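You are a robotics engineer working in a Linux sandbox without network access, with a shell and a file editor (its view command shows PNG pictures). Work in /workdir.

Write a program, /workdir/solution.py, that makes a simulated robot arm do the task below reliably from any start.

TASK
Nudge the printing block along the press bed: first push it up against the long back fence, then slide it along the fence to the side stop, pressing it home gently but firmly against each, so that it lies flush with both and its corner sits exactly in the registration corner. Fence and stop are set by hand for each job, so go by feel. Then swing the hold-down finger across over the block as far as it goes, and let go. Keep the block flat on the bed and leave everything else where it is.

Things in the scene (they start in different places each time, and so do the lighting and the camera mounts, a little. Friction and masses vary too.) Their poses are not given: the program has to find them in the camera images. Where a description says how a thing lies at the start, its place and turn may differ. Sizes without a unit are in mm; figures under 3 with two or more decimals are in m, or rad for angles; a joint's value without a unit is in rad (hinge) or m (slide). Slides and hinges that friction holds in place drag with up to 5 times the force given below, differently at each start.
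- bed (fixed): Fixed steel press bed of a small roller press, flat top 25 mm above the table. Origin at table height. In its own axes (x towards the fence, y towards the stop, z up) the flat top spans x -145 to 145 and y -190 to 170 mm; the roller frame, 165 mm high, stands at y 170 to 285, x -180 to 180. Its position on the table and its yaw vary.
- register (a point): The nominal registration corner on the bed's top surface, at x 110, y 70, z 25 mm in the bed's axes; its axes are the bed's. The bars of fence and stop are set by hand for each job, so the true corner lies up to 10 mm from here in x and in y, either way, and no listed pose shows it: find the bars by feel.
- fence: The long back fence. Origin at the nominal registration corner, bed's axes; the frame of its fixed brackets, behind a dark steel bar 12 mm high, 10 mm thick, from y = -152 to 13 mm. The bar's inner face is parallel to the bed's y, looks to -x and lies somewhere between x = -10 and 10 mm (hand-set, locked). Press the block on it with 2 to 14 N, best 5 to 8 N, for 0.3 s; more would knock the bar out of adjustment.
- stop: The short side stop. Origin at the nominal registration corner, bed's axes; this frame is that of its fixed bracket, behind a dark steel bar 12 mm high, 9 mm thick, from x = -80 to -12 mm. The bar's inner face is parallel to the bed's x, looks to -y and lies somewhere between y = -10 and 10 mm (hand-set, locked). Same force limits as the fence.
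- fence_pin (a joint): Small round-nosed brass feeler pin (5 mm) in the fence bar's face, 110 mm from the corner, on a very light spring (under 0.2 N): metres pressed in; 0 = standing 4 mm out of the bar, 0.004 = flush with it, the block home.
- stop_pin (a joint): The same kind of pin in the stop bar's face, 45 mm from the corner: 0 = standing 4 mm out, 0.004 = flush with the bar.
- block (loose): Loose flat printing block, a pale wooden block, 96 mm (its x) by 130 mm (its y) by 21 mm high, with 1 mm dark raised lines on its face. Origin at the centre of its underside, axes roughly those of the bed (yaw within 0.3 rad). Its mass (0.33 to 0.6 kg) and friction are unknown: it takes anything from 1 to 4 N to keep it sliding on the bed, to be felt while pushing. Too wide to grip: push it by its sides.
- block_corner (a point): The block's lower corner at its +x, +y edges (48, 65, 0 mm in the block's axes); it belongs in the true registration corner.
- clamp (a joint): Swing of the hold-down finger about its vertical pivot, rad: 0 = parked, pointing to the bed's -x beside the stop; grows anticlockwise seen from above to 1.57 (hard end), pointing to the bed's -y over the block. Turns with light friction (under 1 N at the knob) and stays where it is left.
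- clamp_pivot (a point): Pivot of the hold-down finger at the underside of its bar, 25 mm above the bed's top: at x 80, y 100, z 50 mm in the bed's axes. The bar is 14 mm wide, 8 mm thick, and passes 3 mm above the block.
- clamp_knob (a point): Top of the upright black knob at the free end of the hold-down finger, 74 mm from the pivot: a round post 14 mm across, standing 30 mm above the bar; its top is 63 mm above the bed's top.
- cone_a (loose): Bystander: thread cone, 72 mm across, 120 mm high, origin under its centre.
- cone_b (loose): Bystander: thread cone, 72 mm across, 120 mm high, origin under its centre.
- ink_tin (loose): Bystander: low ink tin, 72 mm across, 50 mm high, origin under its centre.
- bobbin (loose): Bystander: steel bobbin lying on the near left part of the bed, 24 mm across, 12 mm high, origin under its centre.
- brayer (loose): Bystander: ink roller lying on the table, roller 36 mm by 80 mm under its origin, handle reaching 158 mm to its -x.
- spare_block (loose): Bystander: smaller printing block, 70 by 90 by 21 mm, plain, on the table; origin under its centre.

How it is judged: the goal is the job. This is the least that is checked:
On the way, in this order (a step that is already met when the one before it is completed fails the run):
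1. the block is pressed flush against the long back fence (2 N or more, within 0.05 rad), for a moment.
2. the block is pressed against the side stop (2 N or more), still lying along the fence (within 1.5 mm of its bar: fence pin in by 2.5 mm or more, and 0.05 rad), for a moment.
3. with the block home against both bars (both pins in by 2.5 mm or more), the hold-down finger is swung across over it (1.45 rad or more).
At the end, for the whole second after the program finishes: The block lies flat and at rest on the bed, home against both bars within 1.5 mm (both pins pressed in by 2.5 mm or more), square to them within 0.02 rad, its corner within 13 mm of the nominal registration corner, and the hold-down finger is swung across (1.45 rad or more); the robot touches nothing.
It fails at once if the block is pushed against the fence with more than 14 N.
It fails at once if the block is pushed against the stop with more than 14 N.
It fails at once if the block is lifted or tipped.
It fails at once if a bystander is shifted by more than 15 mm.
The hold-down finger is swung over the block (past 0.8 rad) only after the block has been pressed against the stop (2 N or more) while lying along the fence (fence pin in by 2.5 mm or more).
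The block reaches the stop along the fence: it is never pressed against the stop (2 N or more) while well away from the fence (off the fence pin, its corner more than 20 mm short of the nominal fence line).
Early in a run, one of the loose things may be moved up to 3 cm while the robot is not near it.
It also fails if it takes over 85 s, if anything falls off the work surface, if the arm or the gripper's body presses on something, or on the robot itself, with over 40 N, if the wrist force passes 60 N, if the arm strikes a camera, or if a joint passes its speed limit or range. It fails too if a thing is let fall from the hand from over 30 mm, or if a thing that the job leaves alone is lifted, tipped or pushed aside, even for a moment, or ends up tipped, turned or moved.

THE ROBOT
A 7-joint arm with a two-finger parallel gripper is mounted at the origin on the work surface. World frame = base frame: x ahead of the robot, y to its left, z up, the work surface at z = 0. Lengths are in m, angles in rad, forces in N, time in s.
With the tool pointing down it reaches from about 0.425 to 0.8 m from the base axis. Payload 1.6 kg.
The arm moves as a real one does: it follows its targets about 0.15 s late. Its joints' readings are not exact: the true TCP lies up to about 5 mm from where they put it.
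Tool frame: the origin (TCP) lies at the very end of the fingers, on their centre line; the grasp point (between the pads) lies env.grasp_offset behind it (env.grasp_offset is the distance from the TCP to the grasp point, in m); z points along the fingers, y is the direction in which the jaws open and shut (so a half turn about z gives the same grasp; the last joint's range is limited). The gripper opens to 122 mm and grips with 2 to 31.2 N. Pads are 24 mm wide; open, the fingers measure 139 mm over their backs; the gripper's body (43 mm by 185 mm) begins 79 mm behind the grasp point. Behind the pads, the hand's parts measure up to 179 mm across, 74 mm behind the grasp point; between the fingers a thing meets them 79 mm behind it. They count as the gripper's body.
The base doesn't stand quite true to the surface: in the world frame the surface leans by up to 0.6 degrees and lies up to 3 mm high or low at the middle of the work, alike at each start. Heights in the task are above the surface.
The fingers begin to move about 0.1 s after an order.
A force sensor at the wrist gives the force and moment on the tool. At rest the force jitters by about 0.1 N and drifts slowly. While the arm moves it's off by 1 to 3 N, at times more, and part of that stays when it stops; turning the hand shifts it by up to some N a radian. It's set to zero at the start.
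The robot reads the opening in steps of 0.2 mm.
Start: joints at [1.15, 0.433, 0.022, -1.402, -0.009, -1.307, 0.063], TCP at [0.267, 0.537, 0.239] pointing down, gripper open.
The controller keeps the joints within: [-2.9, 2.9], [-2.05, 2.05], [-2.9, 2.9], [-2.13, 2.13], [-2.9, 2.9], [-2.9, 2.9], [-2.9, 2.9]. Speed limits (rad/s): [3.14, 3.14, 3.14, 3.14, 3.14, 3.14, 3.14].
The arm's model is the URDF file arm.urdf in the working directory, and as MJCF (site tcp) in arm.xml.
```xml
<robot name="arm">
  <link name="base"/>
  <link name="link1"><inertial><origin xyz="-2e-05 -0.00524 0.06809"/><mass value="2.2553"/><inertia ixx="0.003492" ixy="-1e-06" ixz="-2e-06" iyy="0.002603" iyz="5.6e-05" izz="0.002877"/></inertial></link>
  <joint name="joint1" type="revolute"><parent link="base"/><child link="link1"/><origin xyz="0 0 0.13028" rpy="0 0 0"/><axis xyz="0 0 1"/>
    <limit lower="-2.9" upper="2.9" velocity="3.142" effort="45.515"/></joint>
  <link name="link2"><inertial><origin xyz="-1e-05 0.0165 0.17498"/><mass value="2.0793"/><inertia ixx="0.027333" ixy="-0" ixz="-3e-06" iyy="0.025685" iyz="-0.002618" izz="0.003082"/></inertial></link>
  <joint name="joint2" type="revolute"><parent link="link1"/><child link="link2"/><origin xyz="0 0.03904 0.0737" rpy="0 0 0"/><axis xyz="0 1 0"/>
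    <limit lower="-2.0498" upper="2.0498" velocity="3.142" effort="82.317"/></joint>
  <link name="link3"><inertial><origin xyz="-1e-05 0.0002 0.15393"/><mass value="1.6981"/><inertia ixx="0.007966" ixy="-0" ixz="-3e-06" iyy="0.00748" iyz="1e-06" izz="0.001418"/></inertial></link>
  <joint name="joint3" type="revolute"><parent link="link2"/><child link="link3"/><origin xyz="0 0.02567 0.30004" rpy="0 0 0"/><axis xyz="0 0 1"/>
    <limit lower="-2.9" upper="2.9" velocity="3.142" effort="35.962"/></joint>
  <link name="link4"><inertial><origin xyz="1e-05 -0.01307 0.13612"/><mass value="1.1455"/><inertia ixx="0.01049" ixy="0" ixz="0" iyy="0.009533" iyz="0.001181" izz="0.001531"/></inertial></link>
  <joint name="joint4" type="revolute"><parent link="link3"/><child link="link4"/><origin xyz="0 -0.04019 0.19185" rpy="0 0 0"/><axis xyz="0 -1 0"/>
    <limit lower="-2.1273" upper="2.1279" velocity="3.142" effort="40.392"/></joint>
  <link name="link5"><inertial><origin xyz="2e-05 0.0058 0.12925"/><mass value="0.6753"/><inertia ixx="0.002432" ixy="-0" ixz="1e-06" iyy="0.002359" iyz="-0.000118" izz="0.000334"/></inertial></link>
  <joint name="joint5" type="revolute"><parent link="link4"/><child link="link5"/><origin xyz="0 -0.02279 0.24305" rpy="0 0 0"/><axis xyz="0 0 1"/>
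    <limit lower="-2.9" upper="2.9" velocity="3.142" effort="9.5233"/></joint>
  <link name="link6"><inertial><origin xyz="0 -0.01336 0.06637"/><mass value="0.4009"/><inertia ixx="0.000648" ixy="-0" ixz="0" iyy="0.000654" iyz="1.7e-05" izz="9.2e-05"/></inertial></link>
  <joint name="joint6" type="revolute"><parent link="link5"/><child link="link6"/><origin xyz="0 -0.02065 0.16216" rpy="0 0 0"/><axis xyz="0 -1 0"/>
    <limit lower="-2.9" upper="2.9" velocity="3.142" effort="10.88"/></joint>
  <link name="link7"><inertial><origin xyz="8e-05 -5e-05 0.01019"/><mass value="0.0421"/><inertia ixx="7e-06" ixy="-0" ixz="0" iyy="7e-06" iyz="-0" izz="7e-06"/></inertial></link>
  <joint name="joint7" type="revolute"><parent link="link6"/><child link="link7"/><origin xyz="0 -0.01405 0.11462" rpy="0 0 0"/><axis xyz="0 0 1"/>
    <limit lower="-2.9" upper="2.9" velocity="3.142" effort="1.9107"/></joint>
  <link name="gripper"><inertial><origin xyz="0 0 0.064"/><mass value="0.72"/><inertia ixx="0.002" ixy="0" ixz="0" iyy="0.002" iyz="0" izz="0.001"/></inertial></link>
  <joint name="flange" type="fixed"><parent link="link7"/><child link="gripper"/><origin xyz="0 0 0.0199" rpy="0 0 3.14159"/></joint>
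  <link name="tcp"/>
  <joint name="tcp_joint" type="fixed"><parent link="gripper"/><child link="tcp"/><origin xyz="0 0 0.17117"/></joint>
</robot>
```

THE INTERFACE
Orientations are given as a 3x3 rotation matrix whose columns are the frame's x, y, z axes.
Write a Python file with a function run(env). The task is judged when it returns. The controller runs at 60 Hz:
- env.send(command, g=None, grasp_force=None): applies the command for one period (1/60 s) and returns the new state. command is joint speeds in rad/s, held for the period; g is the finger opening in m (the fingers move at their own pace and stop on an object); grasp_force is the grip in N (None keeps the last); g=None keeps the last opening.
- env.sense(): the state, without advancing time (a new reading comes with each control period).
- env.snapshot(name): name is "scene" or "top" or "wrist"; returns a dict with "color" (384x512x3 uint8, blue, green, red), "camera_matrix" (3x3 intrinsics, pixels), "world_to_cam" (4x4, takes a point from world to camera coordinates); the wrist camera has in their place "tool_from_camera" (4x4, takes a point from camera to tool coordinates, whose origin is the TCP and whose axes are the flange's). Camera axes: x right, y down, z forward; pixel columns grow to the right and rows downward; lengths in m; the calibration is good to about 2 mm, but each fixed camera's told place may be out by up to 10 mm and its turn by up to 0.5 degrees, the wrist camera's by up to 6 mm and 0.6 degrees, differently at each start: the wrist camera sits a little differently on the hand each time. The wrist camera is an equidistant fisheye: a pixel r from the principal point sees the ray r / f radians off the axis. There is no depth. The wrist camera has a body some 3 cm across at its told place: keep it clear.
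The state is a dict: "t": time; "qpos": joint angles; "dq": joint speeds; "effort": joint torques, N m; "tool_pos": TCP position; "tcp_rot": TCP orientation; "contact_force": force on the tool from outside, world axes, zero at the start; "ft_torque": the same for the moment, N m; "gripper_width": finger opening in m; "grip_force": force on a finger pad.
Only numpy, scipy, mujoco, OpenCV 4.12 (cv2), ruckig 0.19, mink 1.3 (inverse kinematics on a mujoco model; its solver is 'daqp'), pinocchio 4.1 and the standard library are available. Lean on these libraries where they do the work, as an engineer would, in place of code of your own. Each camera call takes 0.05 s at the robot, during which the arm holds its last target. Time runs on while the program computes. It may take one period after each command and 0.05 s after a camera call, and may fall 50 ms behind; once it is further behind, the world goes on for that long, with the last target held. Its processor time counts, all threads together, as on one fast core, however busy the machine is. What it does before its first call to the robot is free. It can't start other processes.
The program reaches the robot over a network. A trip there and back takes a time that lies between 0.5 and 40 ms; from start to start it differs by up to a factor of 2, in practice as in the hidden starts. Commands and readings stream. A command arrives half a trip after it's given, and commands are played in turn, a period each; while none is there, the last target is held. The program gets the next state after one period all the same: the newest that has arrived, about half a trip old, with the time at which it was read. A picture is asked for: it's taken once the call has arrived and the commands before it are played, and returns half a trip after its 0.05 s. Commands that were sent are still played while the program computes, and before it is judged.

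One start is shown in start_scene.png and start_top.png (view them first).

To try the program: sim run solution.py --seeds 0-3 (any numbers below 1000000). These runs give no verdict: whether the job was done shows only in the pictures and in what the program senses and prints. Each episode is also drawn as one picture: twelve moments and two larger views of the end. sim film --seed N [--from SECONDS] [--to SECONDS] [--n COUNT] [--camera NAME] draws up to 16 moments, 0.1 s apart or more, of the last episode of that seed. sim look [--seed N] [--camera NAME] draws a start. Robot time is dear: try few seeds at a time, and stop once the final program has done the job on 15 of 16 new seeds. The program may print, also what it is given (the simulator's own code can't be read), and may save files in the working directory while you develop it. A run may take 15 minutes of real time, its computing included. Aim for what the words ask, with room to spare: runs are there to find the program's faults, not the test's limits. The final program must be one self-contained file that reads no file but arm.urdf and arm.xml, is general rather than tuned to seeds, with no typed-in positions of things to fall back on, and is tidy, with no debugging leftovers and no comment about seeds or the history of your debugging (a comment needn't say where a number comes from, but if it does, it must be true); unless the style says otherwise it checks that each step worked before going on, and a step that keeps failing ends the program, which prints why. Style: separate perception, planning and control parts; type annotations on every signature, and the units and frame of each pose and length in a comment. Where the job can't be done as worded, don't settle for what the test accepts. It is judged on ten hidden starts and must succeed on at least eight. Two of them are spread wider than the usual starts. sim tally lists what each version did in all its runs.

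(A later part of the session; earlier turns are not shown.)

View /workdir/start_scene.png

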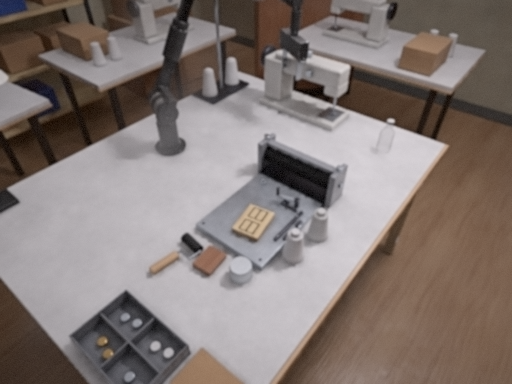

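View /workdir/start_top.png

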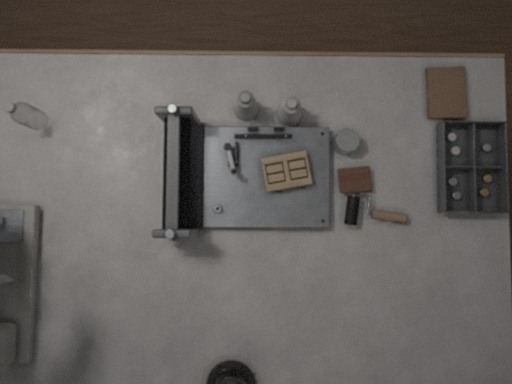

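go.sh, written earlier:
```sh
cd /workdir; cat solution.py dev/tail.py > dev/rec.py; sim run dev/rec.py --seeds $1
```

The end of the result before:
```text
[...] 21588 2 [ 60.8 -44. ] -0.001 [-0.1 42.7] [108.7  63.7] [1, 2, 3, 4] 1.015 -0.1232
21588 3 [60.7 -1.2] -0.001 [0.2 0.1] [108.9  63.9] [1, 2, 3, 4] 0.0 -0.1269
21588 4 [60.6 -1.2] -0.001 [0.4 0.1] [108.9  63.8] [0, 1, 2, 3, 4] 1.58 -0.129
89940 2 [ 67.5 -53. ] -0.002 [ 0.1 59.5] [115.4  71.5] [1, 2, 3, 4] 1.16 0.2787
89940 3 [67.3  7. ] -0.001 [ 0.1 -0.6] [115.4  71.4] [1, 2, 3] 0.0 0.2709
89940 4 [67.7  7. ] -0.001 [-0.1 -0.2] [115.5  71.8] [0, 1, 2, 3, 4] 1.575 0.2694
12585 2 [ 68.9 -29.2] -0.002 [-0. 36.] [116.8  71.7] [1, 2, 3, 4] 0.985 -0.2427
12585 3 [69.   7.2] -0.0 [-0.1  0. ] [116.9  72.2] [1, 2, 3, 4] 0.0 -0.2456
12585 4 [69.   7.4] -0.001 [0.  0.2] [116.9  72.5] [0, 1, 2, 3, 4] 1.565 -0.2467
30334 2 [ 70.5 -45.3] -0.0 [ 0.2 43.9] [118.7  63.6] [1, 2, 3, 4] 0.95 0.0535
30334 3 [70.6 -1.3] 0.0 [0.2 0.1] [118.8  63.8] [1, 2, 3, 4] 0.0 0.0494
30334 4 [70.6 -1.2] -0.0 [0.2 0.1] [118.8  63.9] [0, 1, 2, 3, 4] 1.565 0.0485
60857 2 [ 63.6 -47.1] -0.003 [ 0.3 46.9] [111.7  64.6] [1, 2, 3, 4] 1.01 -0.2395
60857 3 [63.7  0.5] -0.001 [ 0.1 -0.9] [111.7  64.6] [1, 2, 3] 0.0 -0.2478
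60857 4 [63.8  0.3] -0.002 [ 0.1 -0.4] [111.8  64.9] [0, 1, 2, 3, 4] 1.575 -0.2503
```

```bash
cd /workdir; python - <<'EOF'
s=open('dev/tail.py').read()
l=open('dev/lift.py').read().split("if __name__")[0]
s=s.replace("        print('log', key)","        print('log', key, report(log))").replace("_run = run",l+"_run = run")
open('dev/tail.py','w').write(s)
EOF
sh dev/go.sh 1,3; cd dev; python show.py 89940 22 42; cp /tmp/p.png /tmp/p1.png; python show.py 30334 8 42
```

View /tmp/p1.png

View /tmp/p.png

```text
seed 1: ran (55.97 s, 1.13 s of it while the program computed)
  peaks (forces smoothed over 0.04 s; joint_speed as a share of its limit): {'wrist_N': 9.19, 'joint_speed': 0.57}
  printed:
      look 6.2 5 [530.4 -18.   27.2  -4.7  -2.  281.4   4.3  -1.5   1.    2.1   2.7   0.1 115.3  71.4] [ -2.3 -56.8] -0.056
      look 23.8 4 [530.7 -17.9  28.2  -6.7  -3.5 278.3   3.9  -1.3  -0.1   1.9   2.8   3.4 115.5  71.5] [ 67.5 -52.6] -0.002
    23.8 s: fence pressed with 5.8 N, gap 0.1 mm
    36.3 s: stop pressed with 6.0 N
      look 39.3 3 [531.3 -17.6  28.3  -5.9  -4.2 269.6   4.1  -1.    0.    2.8   1.2  11.4 115.5  71.4] [67.5  7.1] -0.0
    39.3 s: gaps to fence and stop 0.0 and -0.7 mm, skew -0.000 rad
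      look 54.4 5 [531.4 -17.8  28.3  -4.5  -3.5 268.4   4.8  -0.7   0.2   3.2  -0.8  12.3 115.6  71.7] [67.7  7. ] -0.001
    54.4 s: hold-down finger at 1.58 rad
    54.4 s: gaps to fence and stop -0.1 and -0.3 mm, skew -0.001 rad
    done
    log 89940 [maxF 7.1 1.0 up 0.4 for 0.0s lift<=0.0 zmin 7.2] [maxF 2.5 7.2 up 0.8 for 0.0s lift<=0.0 zmin 6.0]
seed 3: ran (56.84 s, 1.27 s of it while the program computed)
  peaks (forces smoothed over 0.04 s; joint_speed as a share of its limit): {'wrist_N': 9.57, 'joint_speed': 0.57}
  printed:
      look 6.8 5 [ 569.8 -123.2   29.    -4.6   -1.2   58.     0.9    0.3    2.7   -0.3    2.5    0.6  118.7   63.5] [ -9.2 -56.5] -0.204
      look 25.1 4 [ 570.2 -123.1   28.6   -7.6   -1.8   54.1    0.6    0.3    2.6   -0.1    2.5    4.2  118.8   63.6] [ 70.6 -45.3] -0.0
    25.1 s: fence pressed with 5.9 N, gap 0.2 mm
    37.3 s: stop pressed with 6.0 N
      look 40.3 4 [ 570.7 -122.8   28.6   -8.3   -2.3   48.     0.6    0.5    2.5    0.4    1.4    9.9  118.8   63.7] [70.5 -1.2] -0.0
    40.3 s: gaps to fence and stop 0.3 and -0.1 mm, skew -0.000 rad
      look 55.3 5 [ 570.7 -122.8   28.6   -8.3   -1.9   47.9    0.8    0.6    2.5    0.6    0.9    9.9  118.9   63.8] [70.6 -1.3] 0.0
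    55.3 s: hold-down finger at 1.57 rad
    55.3 s: gaps to fence and stop 0.3 and 0.1 mm, skew 0.000 rad
    done
    log 30334 [maxF 7.2 0.7 up 0.2 for 0.0s lift<=0.0 zmin 6.7] [maxF 2.9 7.5 up 0.9 for 0.0s lift<=0.0 zmin 5.7]
seed 1 drawn, picture: /workdir/pics/film_10_1.png
seed 3 drawn, picture: /workdir/pics/film_10_3.png
2 run
[(22.0, 'move'), (23.2, 'picture'), (23.9, 'move'), (26.2, 'zero_force'), (26.6, 'press_home'), (36.3, 'let_go'), (37.2, 'move'), (38.7, 'picture'), (39.5, 'move')]
[(8.0, 'move'), (8.9, 'zero_force'), (9.3, 'touch_bed'), (11.0, 'move'), (11.6, 'zero_force'), (12.0, 'press_home'), (22.0, 'let_go'), (23.0, 'move'), (24.6, 'picture'), (25.3, 'move'), (27.6, 'zero_force'), (28.0, 'press_home'), (37.3, 'let_go'), (38.3, 'move'), (39.7, 'picture'), (40.5, 'move')]
```

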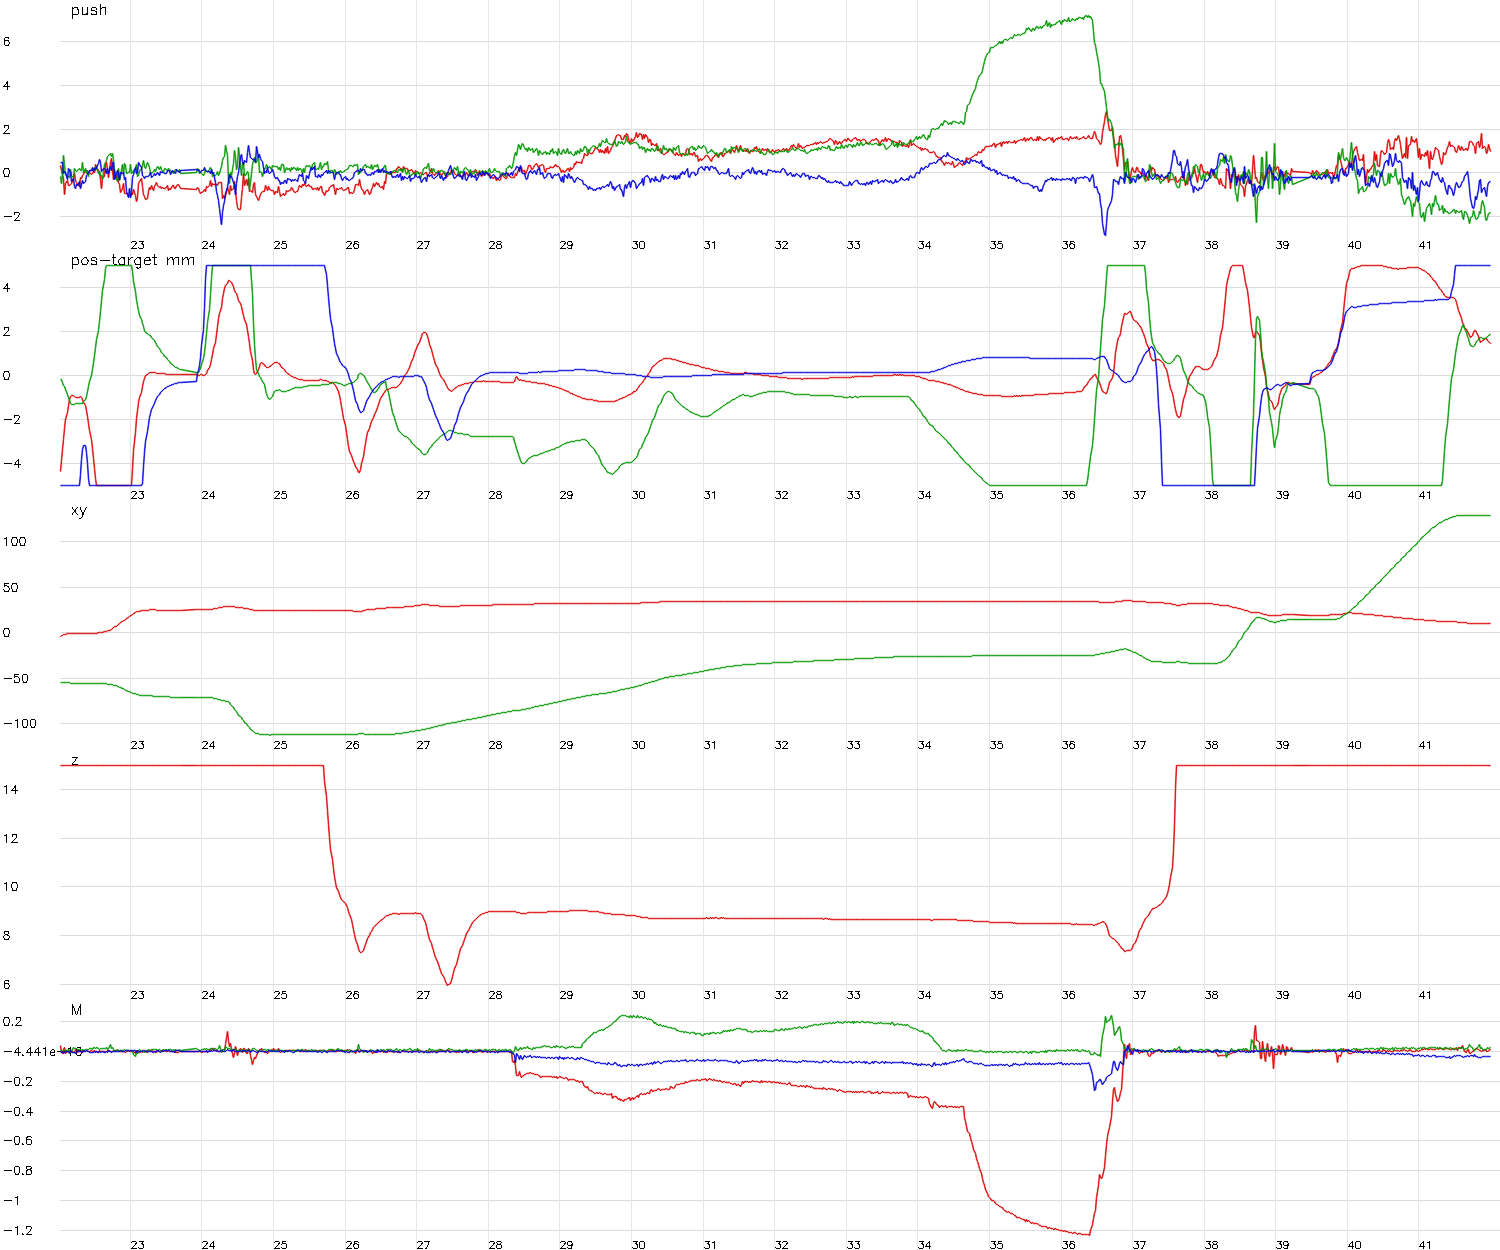

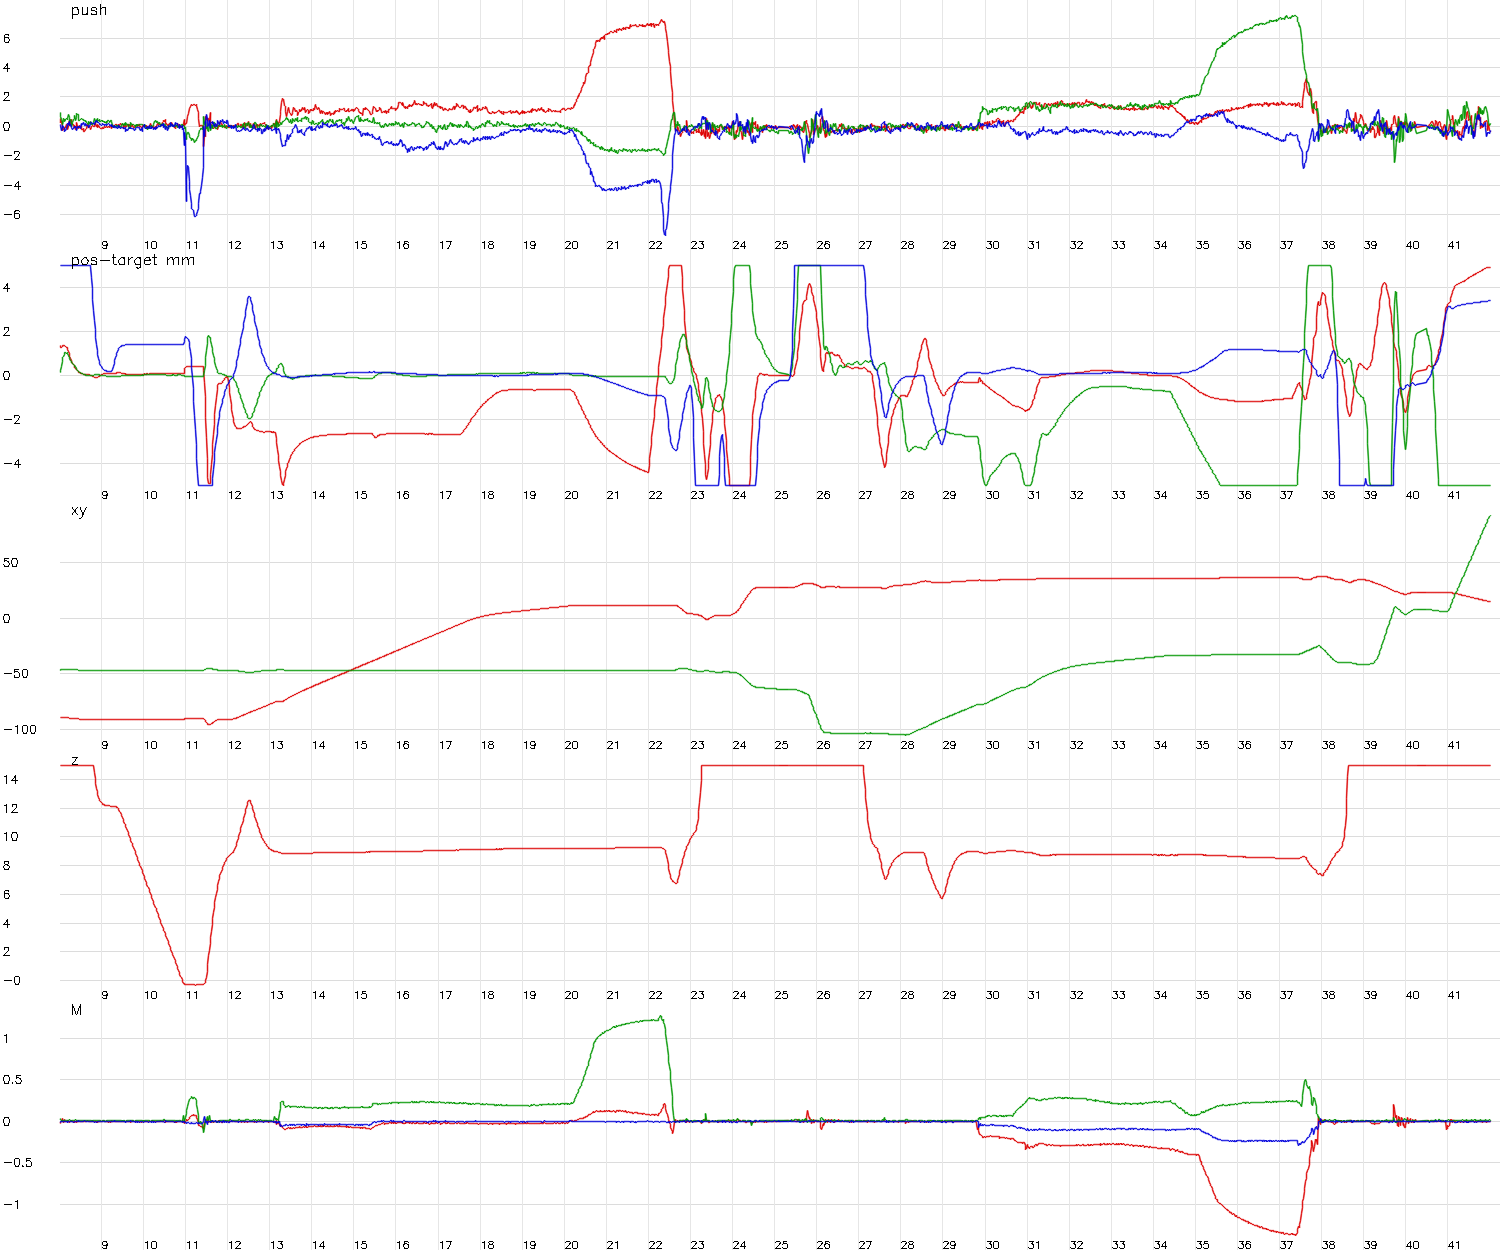

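```bash
cd /workdir; PYTHONPATH=dev python - <<'EOF'
from ed import Ed
e=Ed();rep=e.rep
rep("RISE_GAIN, SINK_GAIN = 0.0002","RISE_GAIN, SINK_GAIN = 0.0003")
rep("orientation_cost=0.1","orientation_cost=0.05")
rep("swing > CLAMP_END + 0.2","swing > CLAMP_END + 0.3")
rep("if arm.opening == CRADLE_OPENING:","if arm.opening > FENCE_OPENING:  # astride the block's corner")
e.save()
EOF
cat solution.py dev/tail.py > dev/stress.py; cat >> dev/stress.py <<'EOF'

NEAREST_WRIST = 0.48
_fe = fence_push_end
def fence_push_end(start, corner): return shifted(_fe(start, corner), np.array([0, -0.022]))
_ch = Job._check_home; _n = [0]
def _c(s):
    _ch(s); _n[0] += 1
    if _n[0] == 1: raise StepFailed('forced')
Job._check_home = _c
EOF
sim run dev/stress.py --seeds 5; cd dev; python show.py 21588 7 58
```

View /tmp/p.png

```text
seed 5: ran (72.83 s, 1.69 s of it while the program computed)
  peaks (forces smoothed over 0.04 s; joint_speed as a share of its limit): {'wrist_N': 12.01, 'joint_speed': 0.57}
  printed:
      look 6.2 5 [ 473.6  105.9   24.8   -3.7   -3.4 -124.7    0.3    3.8    0.8   -2.3   -2.1   -0.4  108.6   63.5] [-10.4 -58.7] -0.273
      look 23.8 4 [ 473.6  105.9   27.3   -4.8   -3.4 -124.1    0.1    4.6   -1.6   -2.4   -1.6   -0.7  108.7   63.5] [ 60.7 -61.1] -0.001
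    23.8 s: fence pressed with 6.0 N, gap 0.1 mm
    36.7 s: stop pressed with 6.1 N
      look 39.7 4 [ 474.1  106.    27.4   -5.1   -5.  -130.8    0.6    5.1   -1.7   -1.1   -4.     5.6  108.9   63.7] [60.7 -1.2] -0.001
    39.7 s: gaps to fence and stop 0.2 and -0.0 mm, skew -0.001 rad
    39.7 s: sliding the block to the stop: forced
      look 41.3 5 [ 474.   105.9   27.5   -4.5   -5.1 -130.8    0.6    5.5   -1.6   -0.5   -4.2    5.4  108.9   63.7] [60.8 -1.1] -0.001
    53.1 s: stop pressed with 6.0 N
      look 56.1 4 [ 474.1  106.    27.5   -4.6   -5.6 -132.5    0.6    5.7   -1.7   -0.    -4.5    7.   109.    63.8] [60.7 -1.1] -0.001
    56.1 s: gaps to fence and stop 0.4 and 0.0 mm, skew -0.001 rad
      look 71.1 5 [ 474.   105.9   27.5   -4.5   -5.8 -132.6    0.6    5.7   -1.7   -0.1   -4.6    7.1  109.    63.8] [60.8 -1.2] -0.002
    71.1 s: hold-down finger at 1.58 rad
    71.1 s: gaps to fence and stop 0.3 and 0.1 mm, skew -0.002 rad
    done
    log 21588 [maxF 7.5 0.5 up 0.3 for 0.0s lift<=0.0 zmin 10.5] [maxF 3.8 7.9 up 0.2 for 0.0s lift<=0.0 zmin 6.7] [maxF 5.6 10.8 up 0.5 for 0.0s lift<=0.0 zmin 7.7]
seed 5 drawn, picture: /workdir/pics/film_11_5.png
1 run
[(7.0, 'move'), (8.2, 'zero_force'), (8.6, 'touch_bed'), (10.0, 'move'), (10.7, 'zero_force'), (11.1, 'press_home'), (20.5, 'let_go'), (21.5, 'move'), (23.2, 'picture'), (24.0, 'move'), (26.3, 'zero_force'), (26.7, 'press_home'), (36.7, 'let_go'), (37.6, 'move'), (39.1, 'picture'), (39.8, 'move'), (40.7, 'picture'), (41.5, 'move'), (43.9, 'zero_force'), (44.3, 'press_home'), (53.1, 'let_go'), (54.0, 'move'), (55.5, 'picture'), (56.3, 'move')]
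```

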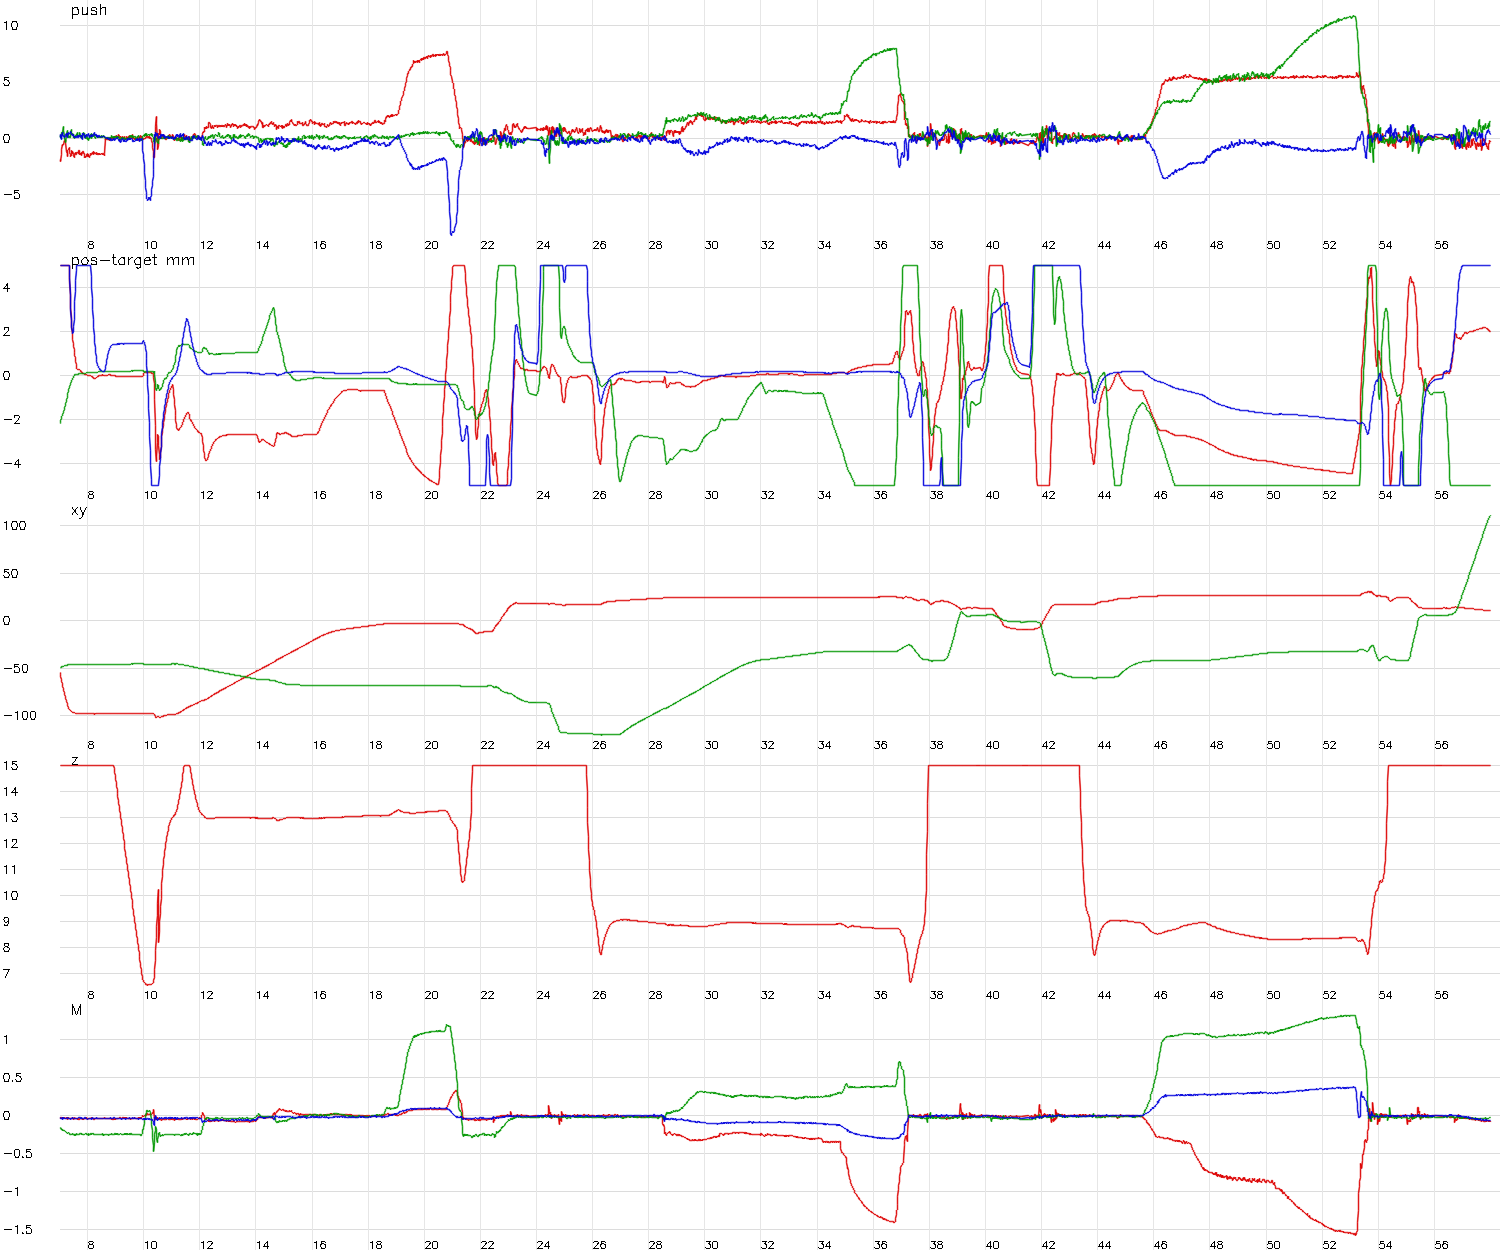

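```bash
cd /workdir; PYTHONPATH=dev python - <<'EOF'
from ed import Ed
e=Ed();rep=e.rep
rep("        if to_go[axis] > margin and push[axis] > 0.6:\n","        if slides and to_go[axis] > margin and push[axis] > 0.6:\n")
rep("    across = Y if axis == X else X\n","    across = Y if axis == X else X\n    slides = guide_force < SEATING_FORCE  # else the drag felt is a finger slipping on the block\n")
e.save()
EOF
sed -n '385,760p' solution.py; awk 'length>110' solution.py | wc -l; sh dev/go.sh 6-9 | grep -v "look"
```

```text
        flat = (middle + along[:, None, None] * np.array([-normal[Y], normal[X]])
                + across[None, :, None] * normal)
        strip = np.dstack([flat, np.full(flat.shape[:2], BLOCK_HEIGHT)])
        profiles = cv2.GaussianBlur(camera.sample(wood, strip), (0, 0), sigmaX=3, sigmaY=1.5)
        for points, profile in zip(strip[2::4], profiles[2::4]):
            inner, outer = np.percentile(profile, [75, 15])
            last = np.flatnonzero(profile >= (inner + outer) / 2)[-1]
            if inner - outer > WOOD_CONTRAST and last < len(across) - 3:
                outline.append((axis, sign, points[last, :2] + normal * pitch / 2))
    return outline


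def locate_block(color: Array, camera: Camera) -> BlockPose:
    """The block's pose from a wrist picture whose camera takes points in the bed frame."""
    grid = plane_grid(np.array([0.02, -0.03, BLOCK_HEIGHT]), 0.22, 0.003)
    centre, yaw = search_block(color, camera, grid)
    block = BlockPose(centre[:2], yaw)
    wood = woodiness(color)
    for window in (0.010, 0.005):
        outline = find_block_outline(wood, camera, block, window)
        if len(outline) < 22:
            raise StepFailed("the block's outline is unclear")

        def misfit(pose: Array) -> Array:
            return np.array([sign * (point - pose[:2]) @ heading(pose[2] + axis * np.pi / 2)
                             - BLOCK_HALF[axis] for axis, sign, point in outline])

        fit = least_squares(misfit, [*block.centre, block.yaw], loss="soft_l1", f_scale=0.0005,
                            x_scale=[0.001, 0.001, 0.02], gtol=None)
        block = BlockPose(fit.x[:2], float(fit.x[2]))
    if np.median(np.abs(fit.fun)) > 0.0015:
        raise StepFailed("the outline in the picture does not fit the block")
    return block


def knob_place(swing: float) -> Array:
    """Axis of the knob (m, bed frame) at a swing (rad) of the hold-down finger."""
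    return CLAMP_PIVOT - CLAMP_REACH * heading(swing)


def measure_swing(color: Array, camera: Camera) -> float:
    """Swing (rad) at which the knob's round top stands over the block; 0 if it is not there."""
    grey, wood = brightness(color), woodiness(color)
    swings = np.arange(0.9, CLAMP_END + 0.15, 0.005)
    knobs = np.array([knob_place(swing) for swing in swings])
    spokes = heading(np.linspace(0, 2 * np.pi, 48, endpoint=False)).T

    def ring(image: Array, radius: float) -> Array:
        flat = knobs[:, None] + radius * spokes
        return camera.sample(image, np.dstack([flat, np.full(flat.shape[:2], KNOB_TOP)]))

    rim = np.abs(ring(grey, KNOB_RADIUS + 0.001) - ring(grey, KNOB_RADIUS - 0.001))
    hides_wood = ring(wood, KNOB_RADIUS / 2).max(axis=1) < WOOD_CONTRAST
    scores = np.sqrt(rim).mean(axis=1) * hides_wood
    return float(swings[scores.argmax()]) if scores.any() else 0.0


# =============================================================================================
# Planning: tool poses in the bed frame
# =============================================================================================
OVERVIEW_HEIGHT = 0.27  # m, world frame: clear of the roller frame
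OVERVIEW_YAWS = (1.57, 1.1, 2.0)  # rad, world frame: tried in turn, as the fingers may hide a screw
LOOK_HEIGHT = 0.16  # m
HOVER_HEIGHT = 0.040  # m, clear of the block
PUSH_HEIGHT = 0.009  # m, below the bars' tops, so that pressing does not tip the block
KNOB_HEIGHT = 0.046  # m, between the pivot's cap and the knob's top
STAND_OFF = 0.008  # m, between a finger and what it is about to push
RUN_UP = (0.014, 0.025)  # m, free travel before pushing along x and y, in which the joints take up their play
GUIDE_GAP = 0.0045  # m, between the guiding finger and the block as the run-up to the slide begins
FENCE_OPENING = 0.060  # m, jaws for the push to the fence
CRADLE_REACH = np.array([0.046, 0.075])  # m, rear corner of the block to the fingers, along x and y
CRADLE_OPENING = float(np.linalg.norm(CRADLE_REACH))
CRADLE_YAW = float(np.arctan2(CRADLE_REACH[X], CRADLE_REACH[Y]))


def at_height(pose: Pose, height: float) -> Pose:
    """The pose with its z (m) replaced."""
    return np.r_[pose[:Z], height, pose[YAW:]]


def shifted(pose: Pose, offset: Array) -> Pose:
    """The pose moved by `offset` (m), which is (x, y) or (x, y, z)."""
    return pose + np.pad(offset, (0, len(pose) - len(offset)))


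def look_pose(target: Array, yaw: float, height: float) -> Pose:
    """Pose that puts the wrist camera over `target` (m)."""
    return np.array([*(target[:2] - CAMERA_AHEAD * heading(yaw)), height, yaw, 0.0])


def lean_to_reach(world_from_bed: Frame, place: Array) -> float:
    """Lean (rad) along bed x that lets the fingers reach `place` (m) when it is close to the base."""
    tips = transform(world_from_bed, np.r_[place, 0.0])[:2]
    for lean in np.arange(0.0, 0.45, 0.01):
        wrist = tips + HAND_LENGTH * np.sin(lean) * world_from_bed[:2, X]
        if np.linalg.norm(wrist) >= NEAREST_WRIST:
            return float(lean)
    raise StepFailed("the block is too close to the robot's base")


def fence_push_pose(side: Array, lean: float) -> Pose:
    """Both fingers, square to the fence, against a side of the block whose middle is at `side` (m)."""
    height = PUSH_HEIGHT + PAD_HALF_WIDTH * np.sin(lean)
    ahead = PAD_HALF_WIDTH / np.cos(lean) + (BLOCK_HEIGHT - height) * np.tan(lean)
    return np.array([side[X] - ahead, side[Y], height, 0.0, lean])


def fence_push_start(world_from_bed: Frame, block: BlockPose) -> Pose:
    """Fingers just clear of the block's -x side, however it is turned; pushing then squares it."""
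    skew = (FENCE_OPENING / 2 + 0.012) * abs(np.tan(block.yaw))
    side = block.point(-BLOCK_HALF[X], 0.0) - [skew + RUN_UP[X], 0.0]
    return fence_push_pose(side, lean_to_reach(world_from_bed, side - [PAD_HALF_WIDTH, 0.0]))


def fence_push_end(start: Pose, corner: Array) -> Pose:
    """Where the push should meet the fence: with the block's middle on the bar and well short of the stop."""
    lane = np.clip(start[Y], corner[Y] - 2 * BLOCK_HALF[Y], corner[Y] - BLOCK_HALF[Y] - 0.030)
    return fence_push_pose(np.array([corner[X] - 2 * BLOCK_HALF[X], lane]), start[LEAN])


def cradle_pose(rear_corner: Array) -> Pose:
    """Fingers astride the block's rear corner (m), one on its -x side and one on its -y side."""
    place = rear_corner + CRADLE_REACH / 2 - PAD_HALF_WIDTH * heading(CRADLE_YAW)
    return np.array([*place, PUSH_HEIGHT, CRADLE_YAW, 0.0])


def slide_start(block: BlockPose) -> Pose:
    """The cradle drawn back from the block for a run-up, as far as the fingers stay over the bed."""
    rear_corner = block.point(*-BLOCK_HALF)
    room = rear_corner[Y] - BED_REAR_EDGE - 2 * PAD_HALF_WIDTH
    return cradle_pose(rear_corner - [GUIDE_GAP, np.clip(room, STAND_OFF, RUN_UP[Y])])


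def knob_push_pose(swing: float) -> Pose:
    """Shut fingers against the trailing side of the knob, which stands at `swing` (rad)."""
    yaw = swing - np.pi / 2
    place = knob_place(swing) - (KNOB_RADIUS + PAD_HALF_WIDTH) * heading(yaw)
    return np.array([*place, KNOB_HEIGHT, yaw, 0.0])


def approach_speed(distance: float, cruise: float, creep: float) -> float:
    """Speed (m/s) that tapers from cruise to creep as the `distance` (m) still known to be free runs out."""
    return float(np.clip(1.5 * distance, creep, cruise))


# =============================================================================================
# Control
# =============================================================================================
FAST = (0.35, 0.9)  # m/s and m/s^2, moves in the open
CAREFUL = (0.04, 0.3)  # m/s and m/s^2, moves next to things
LIGHT_TOUCH = 6.0  # N, ends a move that should meet nothing
JOINT_SPEED = 2.4  # rad/s


class Arm:
    """Streams tool poses, given in a chosen work frame, to the robot and reads its wrist sensor."""

    def __init__(self, env: Any) -> None:
        self._model = mujoco.MjModel.from_xml_path("arm.xml")
        self._joints = mink.Configuration(self._model)
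        self._tool_task = mink.FrameTask("tcp", "site", position_cost=1.0, orientation_cost=0.05)
        self._elbow_task = mink.PostureTask(self._model, cost=[0, 0, 0.02, 0, 0, 0, 0], gain=0.05)
        self._elbow_task.set_target(np.zeros(7))
        self._limits = [
            mink.ConfigurationLimit(self._model, min_distance_from_limits=0.03),
            mink.VelocityLimit(self._model, {f"joint{n}": JOINT_SPEED for n in range(1, 8)}),
        ]
        self._env = env
        self._state = env.sense()
        self._joints.update(self._state["qpos"])
        self._forces = deque([self._state["contact_force"]], maxlen=15)  # N, world frame
        self._force_zero = np.zeros(3)  # N, world frame
        self.opening = float(self._state["gripper_width"])  # m, ordered
        self.set_work_frame(np.eye(4))

    @property
    def time(self) -> float:
        """Time (s) of the newest reading."""
        return self._state["t"]

    @property
    def world_from_tool(self) -> Frame:
        """The tool's pose as read."""
        frame = np.eye(4)
        frame[:3, :3], frame[:3, 3] = self._state["tcp_rot"], self._state["tool_pos"]
        return frame

    @property
    def position(self) -> Array:
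        """The tool's position as read (m, work frame)."""
        return np.linalg.solve(self._world_from_work, self.world_from_tool)[:3, 3]

    def set_work_frame(self, world_from_work: Frame) -> None:
        """Change the frame in which poses and forces are given."""
        self._world_from_work = world_from_work
        aimed = self._joints.get_transform_frame_to_world("tcp", "site").as_matrix()
        work_from_tool = np.linalg.solve(world_from_work, aimed)
        lean = -np.arcsin(work_from_tool[Z, X])
        self.target: Pose = np.r_[work_from_tool[:3, 3], yaw_of(work_from_tool), lean]

    def synchronise(self) -> None:
        """Take the settled arm's reading as the joint target that its controller holds."""
        self.wait(0.3)
        self._joints.update(self._state["qpos"])
        self.set_work_frame(self._world_from_work)

    def push(self, readings: int = 4) -> Array:
        """Force (N, work frame) that the tool exerts, averaged over the newest readings."""
        felt = np.mean(list(self._forces)[-readings:], axis=0) - self._force_zero
        return -self._world_from_work[:3, :3].T @ felt

    def step(self, target: Pose) -> None:
        """Aim at `target` (work frame) for one period."""
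        self.target = np.array(target)
        turn = Rotation.from_euler("ZYX", [target[YAW], target[LEAN], np.pi])
        goal = self._world_from_work @ make_frame(target[:3], turn.as_rotvec())
        self._tool_task.set_target(mink.SE3.from_matrix(goal))
        speeds = mink.solve_ik(self._joints, [self._tool_task, self._elbow_task], DT, "daqp",
                               damping=1e-6, limits=self._limits)
        self._joints.integrate_inplace(speeds, DT)
        self._state = self._env.send(speeds, self.opening)
        self._forces.append(self._state["contact_force"])

    def glide(self, velocity: Array) -> None:
        """Move at `velocity` (m/s, work frame) for one period."""
        self.step(shifted(self.target, velocity * DT))

    def wait(self, seconds: float) -> None:
        """Hold the target."""
        for _ in range(round(seconds / DT)):
            self.step(self.target)

    def zero_force(self) -> None:
        """Come to rest, touching nothing, and take the sensor's reading as zero."""
        self.wait(0.4)
        self._force_zero = np.mean(self._forces, axis=0)

    def move(self, goal: Pose, limits: tuple[float, float] = FAST, max_force: float = 15.0) -> None:
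        """Straight move to `goal` (work frame); backs out if the force changes by `max_force` (N)."""
        speed, acceleration = limits
        request, path = InputParameter(5), Trajectory(5)
        request.current_position, request.target_position = self.target.tolist(), goal.tolist()
        request.max_velocity = [speed] * 3 + [1.6, 0.6]
        request.max_acceleration = [acceleration] * 3 + [4.0, 2.0]
        request.max_jerk = [8 * acceleration] * 3 + [30.0, 15.0]
        request.synchronization = Synchronization.Phase
        Ruckig(5).calculate(request, path)
        force_before = self.push()
        times = np.minimum(np.arange(DT, path.duration + DT, DT), path.duration)
        for index, time in enumerate(times):
            self.step(np.array(path.at_time(time)[0]))
            if np.linalg.norm(self.push() - force_before) > max_force:
                for earlier in times[:index][::-1][:30]:
                    self.step(np.array(path.at_time(earlier)[0]))
                raise StepFailed(f"the hand met something near {np.round(self.position, 3)}")

    def picture(self) -> WristView:
        """Come to rest and take a wrist picture."""
        self.wait(0.55)
        picture = self._env.snapshot("wrist")
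        self._state = self._env.sense()
        return WristView(picture["color"], picture["camera_matrix"],
                         self.world_from_tool @ picture["tool_from_camera"])


PUSH_SPEED = 0.016  # m/s
CREEP_SPEED = 0.004  # m/s, onto a bar
VEER = 0.35  # greatest ratio of sideways to forward speed while both fingers push one side
FORCE_GAIN = 0.0014  # m/s for each N of force error
RISE_GAIN, SINK_GAIN = 0.0003, 0.002  # the same, vertically
FLOAT_RANGE = (-0.003, 0.0015)  # m, how far the fingers may sink and rise to stop dragging the block
DOWN_FORCE = 0.5  # N, keeps the block flat
BAR_FORCE = 6.5  # N, on a bar, over and above the sliding friction
BAR_DWELL = 0.5  # s
GUIDE_FORCE = 1.4  # N, keeps the sliding block on the fence
SEATING_FORCE = 5.5  # N, brings a block that has nowhere to slide back to the fence
END_FORCE = 3.0  # N, on the hold-down's hard end, over and above its drag


def touch_bed(arm: Arm) -> Array:
    """Lower the fingers until they feel the bed. Returns the point of contact (m, world frame)."""
    arm.zero_force()
    while arm.push(2)[Z] > -1.5:
        if arm.target[Z] < -0.015:
            raise StepFailed("the bed was not felt where the camera saw it")
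        arm.glide(np.array([0.0, 0.0, -0.008]))
    return transform(arm.world_from_tool, np.array([PAD_HALF_WIDTH, 0.0, 0.0]))


def float_speed(push: Array, rise: float) -> float:
    """Vertical speed (m/s) that keeps the fingers' friction from lifting the block or pinning it down.

    `push` (N, bed frame) is the fingers' force and `rise` (m) how far they have floated already.
    """
    speed = -RISE_GAIN * (push[Z] + DOWN_FORCE) - SINK_GAIN * max(push[Z] - 0.2, 0.0)
    return float(np.clip(speed, *(4.0 * (np.array(FLOAT_RANGE) - rise))))


def press_home(arm: Arm, axis: int, home: Pose, margin: float, guide_force: float = 0.0) -> float:
    """Push the block along a bed axis until it is felt to bear on a bar, and dwell there.

    The bar should be met within `margin` (m) of the pose `home` (bed frame). Across the push the
    tool keeps up `guide_force` (N), if there is one, and otherwise steers for `home`.
    Returns the force put on the bar (N).
    """
    across = Y if axis == X else X
    slides = guide_force < SEATING_FORCE  # else the drag felt is a finger slipping on the block
    drags: deque[float] = deque([2.0], maxlen=60)  # N, felt while the block slid
    dwell, deadline, guided = 0.0, arm.time + 20.0, not guide_force
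    while dwell < BAR_DWELL:
        push, to_go = arm.push(), home[:2] - arm.position[:2]
        if to_go[axis] < -margin - 0.006 or arm.time > deadline:
            raise StepFailed("the block did not come to bear on the bar")
        if guide_force and to_go[across] < -BAR_PLAY:
            raise StepFailed("the fence was not felt beside the block")
        if slides and to_go[axis] > margin and push[axis] > 0.6:
            drags.append(push[axis])
        drag = min(float(np.median(drags)), 4.0 + GUIDE_FORCE / 2)
        shortfall = drag + BAR_FORCE - push[axis]
        free = home[axis] - margin - arm.target[axis]
        speed = approach_speed(free, PUSH_SPEED, CREEP_SPEED)
        guided = guided or push[across] > 0.6 * guide_force

        velocity = np.zeros(3)
        if guided or free > 0:
            velocity[axis] = speed * min(1.0, FORCE_GAIN * shortfall / CREEP_SPEED)
        if guide_force:
            velocity[across] = np.clip(FORCE_GAIN * (guide_force - push[across]), -CREEP_SPEED, CREEP_SPEED)
        elif free > STAND_OFF:
            velocity[across] = np.clip(2.0 * (home[across] - arm.target[across]), -VEER * speed, VEER * speed)
        velocity[Z] = float_speed(push, arm.target[Z] - home[Z])
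        arm.glide(velocity)
        dwell = dwell + DT if abs(shortfall) < 0.8 else 0.0
    return float(arm.push(12)[axis] - drag)


def let_go(arm: Arm, direction: Array, spread: float) -> None:
    """Take the force off by backing away level, then rise clear of block and knob.

    `direction` is that of the push (bed frame). Opening the jaws by `spread` (m) meanwhile frees
    a corner held between them, and what drag there is goes towards the bars.
    """
    start, opening = arm.target, arm.opening
    distance = max((start[:2] - arm.position[:2]) @ direction, 0.0) + STAND_OFF
    for share in np.linspace(0.0, 1.0, 40):
        arm.opening = min(opening + share * spread, WIDEST_OPENING)
        arm.step(shifted(start, -share * distance * direction))
    arm.wait(0.3)
    arm.move(at_height(arm.target, KNOB_TOP + 0.015))


def swing_to_end(arm: Arm, start: float) -> None:
    """Push the knob round from the swing `start` (rad) until its hard end is felt."""
    drags: deque[float] = deque([0.0], maxlen=40)  # N, along the arc
    swing, speed, slow_from = start, 0.0, CLAMP_END - 0.07
    while True:
        push = arm.push()[:2] @ heading(arm.target[YAW])
        if swing < slow_from:
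            drags.append(push)
        elif push > np.median(drags) + END_FORCE:
            return
        if push > 15.0 or swing > CLAMP_END + 0.3:
            raise StepFailed(f"the hold-down finger gave {push:.1f} N at {swing:.2f} rad")
        speed = min(speed + 0.05 * DT, approach_speed((slow_from - swing) * CLAMP_REACH, 0.025, 0.005))
        swing += speed / CLAMP_REACH * DT
        arm.step(knob_push_pose(swing))


# =============================================================================================
# The job
# =============================================================================================
FLUSH_GAP = 0.0014  # m, widest gap in a picture that passes for contact with a bar
TRIES = 3
LAST_RETRY = 68.0  # s, after which another try would overrun the time allowed


0
seed 6: ran (54.74 s, 1.19 s of it while the program computed)
  peaks (forces smoothed over 0.04 s; joint_speed as a share of its limit): {'wrist_N': 10.08, 'joint_speed': 0.57}
  printed:
    23.3 s: fence pressed with 6.1 N, gap 0.1 mm
    35.1 s: stop pressed with 6.2 N
    38.2 s: gaps to fence and stop -0.0 and -0.5 mm, skew -0.001 rad
    53.2 s: hold-down finger at 1.58 rad
    53.2 s: gaps to fence and stop -0.1 and -0.5 mm, skew -0.001 rad
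    done
    log 27327 [maxF 7.6 0.7 up 0.1 for 0.0s lift<=0.0 zmin 9.0] [maxF 3.3 7.8 up 0.4 for 0.0s lift<=0.0 zmin 6.2]
seed 7: ran (55.27 s, 1.24 s of it while the program computed)
  peaks (forces smoothed over 0.04 s; joint_speed as a share of its limit): {'wrist_N': 9.28, 'joint_speed': 0.56}
  printed:
    23.2 s: fence pressed with 6.1 N, gap 0.4 mm
    35.6 s: stop pressed with 6.1 N
    38.7 s: gaps to fence and stop 0.4 and -0.2 mm, skew 0.001 rad
    53.6 s: hold-down finger at 1.57 rad
    53.6 s: gaps to fence and stop 0.4 and -0.5 mm, skew 0.000 rad
    done
    log 49867 [maxF 7.4 0.4 up 0.2 for 0.0s lift<=0.0 zmin 7.1] [maxF 3.4 7.5 up 0.7 for 0.0s lift<=0.0 zmin 5.3]
seed 8: ran (53.45 s, 1.2 s of it while the program computed)
  peaks (forces smoothed over 0.04 s; joint_speed as a share of its limit): {'wrist_N': 10.17, 'joint_speed': 0.58}
  printed:
    22.2 s: fence pressed with 6.1 N, gap 0.2 mm
    33.9 s: stop pressed with 6.1 N
    36.9 s: gaps to fence and stop 0.2 and -0.3 mm, skew 0.001 rad
    51.8 s: hold-down finger at 1.58 rad
    51.8 s: gaps to fence and stop 0.2 and -0.1 mm, skew -0.000 rad
    done
    log 18318 [maxF 7.7 0.6 up 0.4 for 0.0s lift<=0.0 zmin 8.1] [maxF 2.1 7.7 up 0.8 for 0.0s lift<=0.0 zmin 5.6]
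seed 9: ran (55.98 s, 1.28 s of it while the program computed)
  peaks (forces smoothed over 0.04 s; joint_speed as a share of its limit): {'wrist_N': 9.76, 'joint_speed': 0.58}
  printed:
    24.5 s: fence pressed with 6.1 N, gap 0.0 mm
    36.1 s: stop pressed with 6.0 N
    39.2 s: gaps to fence and stop -0.0 and 0.2 mm, skew -0.000 rad
    54.3 s: hold-down finger at 1.58 rad
    54.3 s: gaps to fence and stop 0.1 and 0.2 mm, skew -0.002 rad
    done
    log 5707 [maxF 7.4 0.6 up 0.3 for 0.0s lift<=0.0 zmin 8.1] [maxF 2.2 7.5 up 0.8 for 0.0s lift<=0.0 zmin 6.2]
seed 6 drawn, picture: /workdir/pics/film_15_6.png
seed 7 drawn, picture: /workdir/pics/film_15_7.png
seed 8 drawn, picture: /workdir/pics/film_15_8.png
seed 9 drawn, picture: /workdir/pics/film_15_9.png
4 run
```

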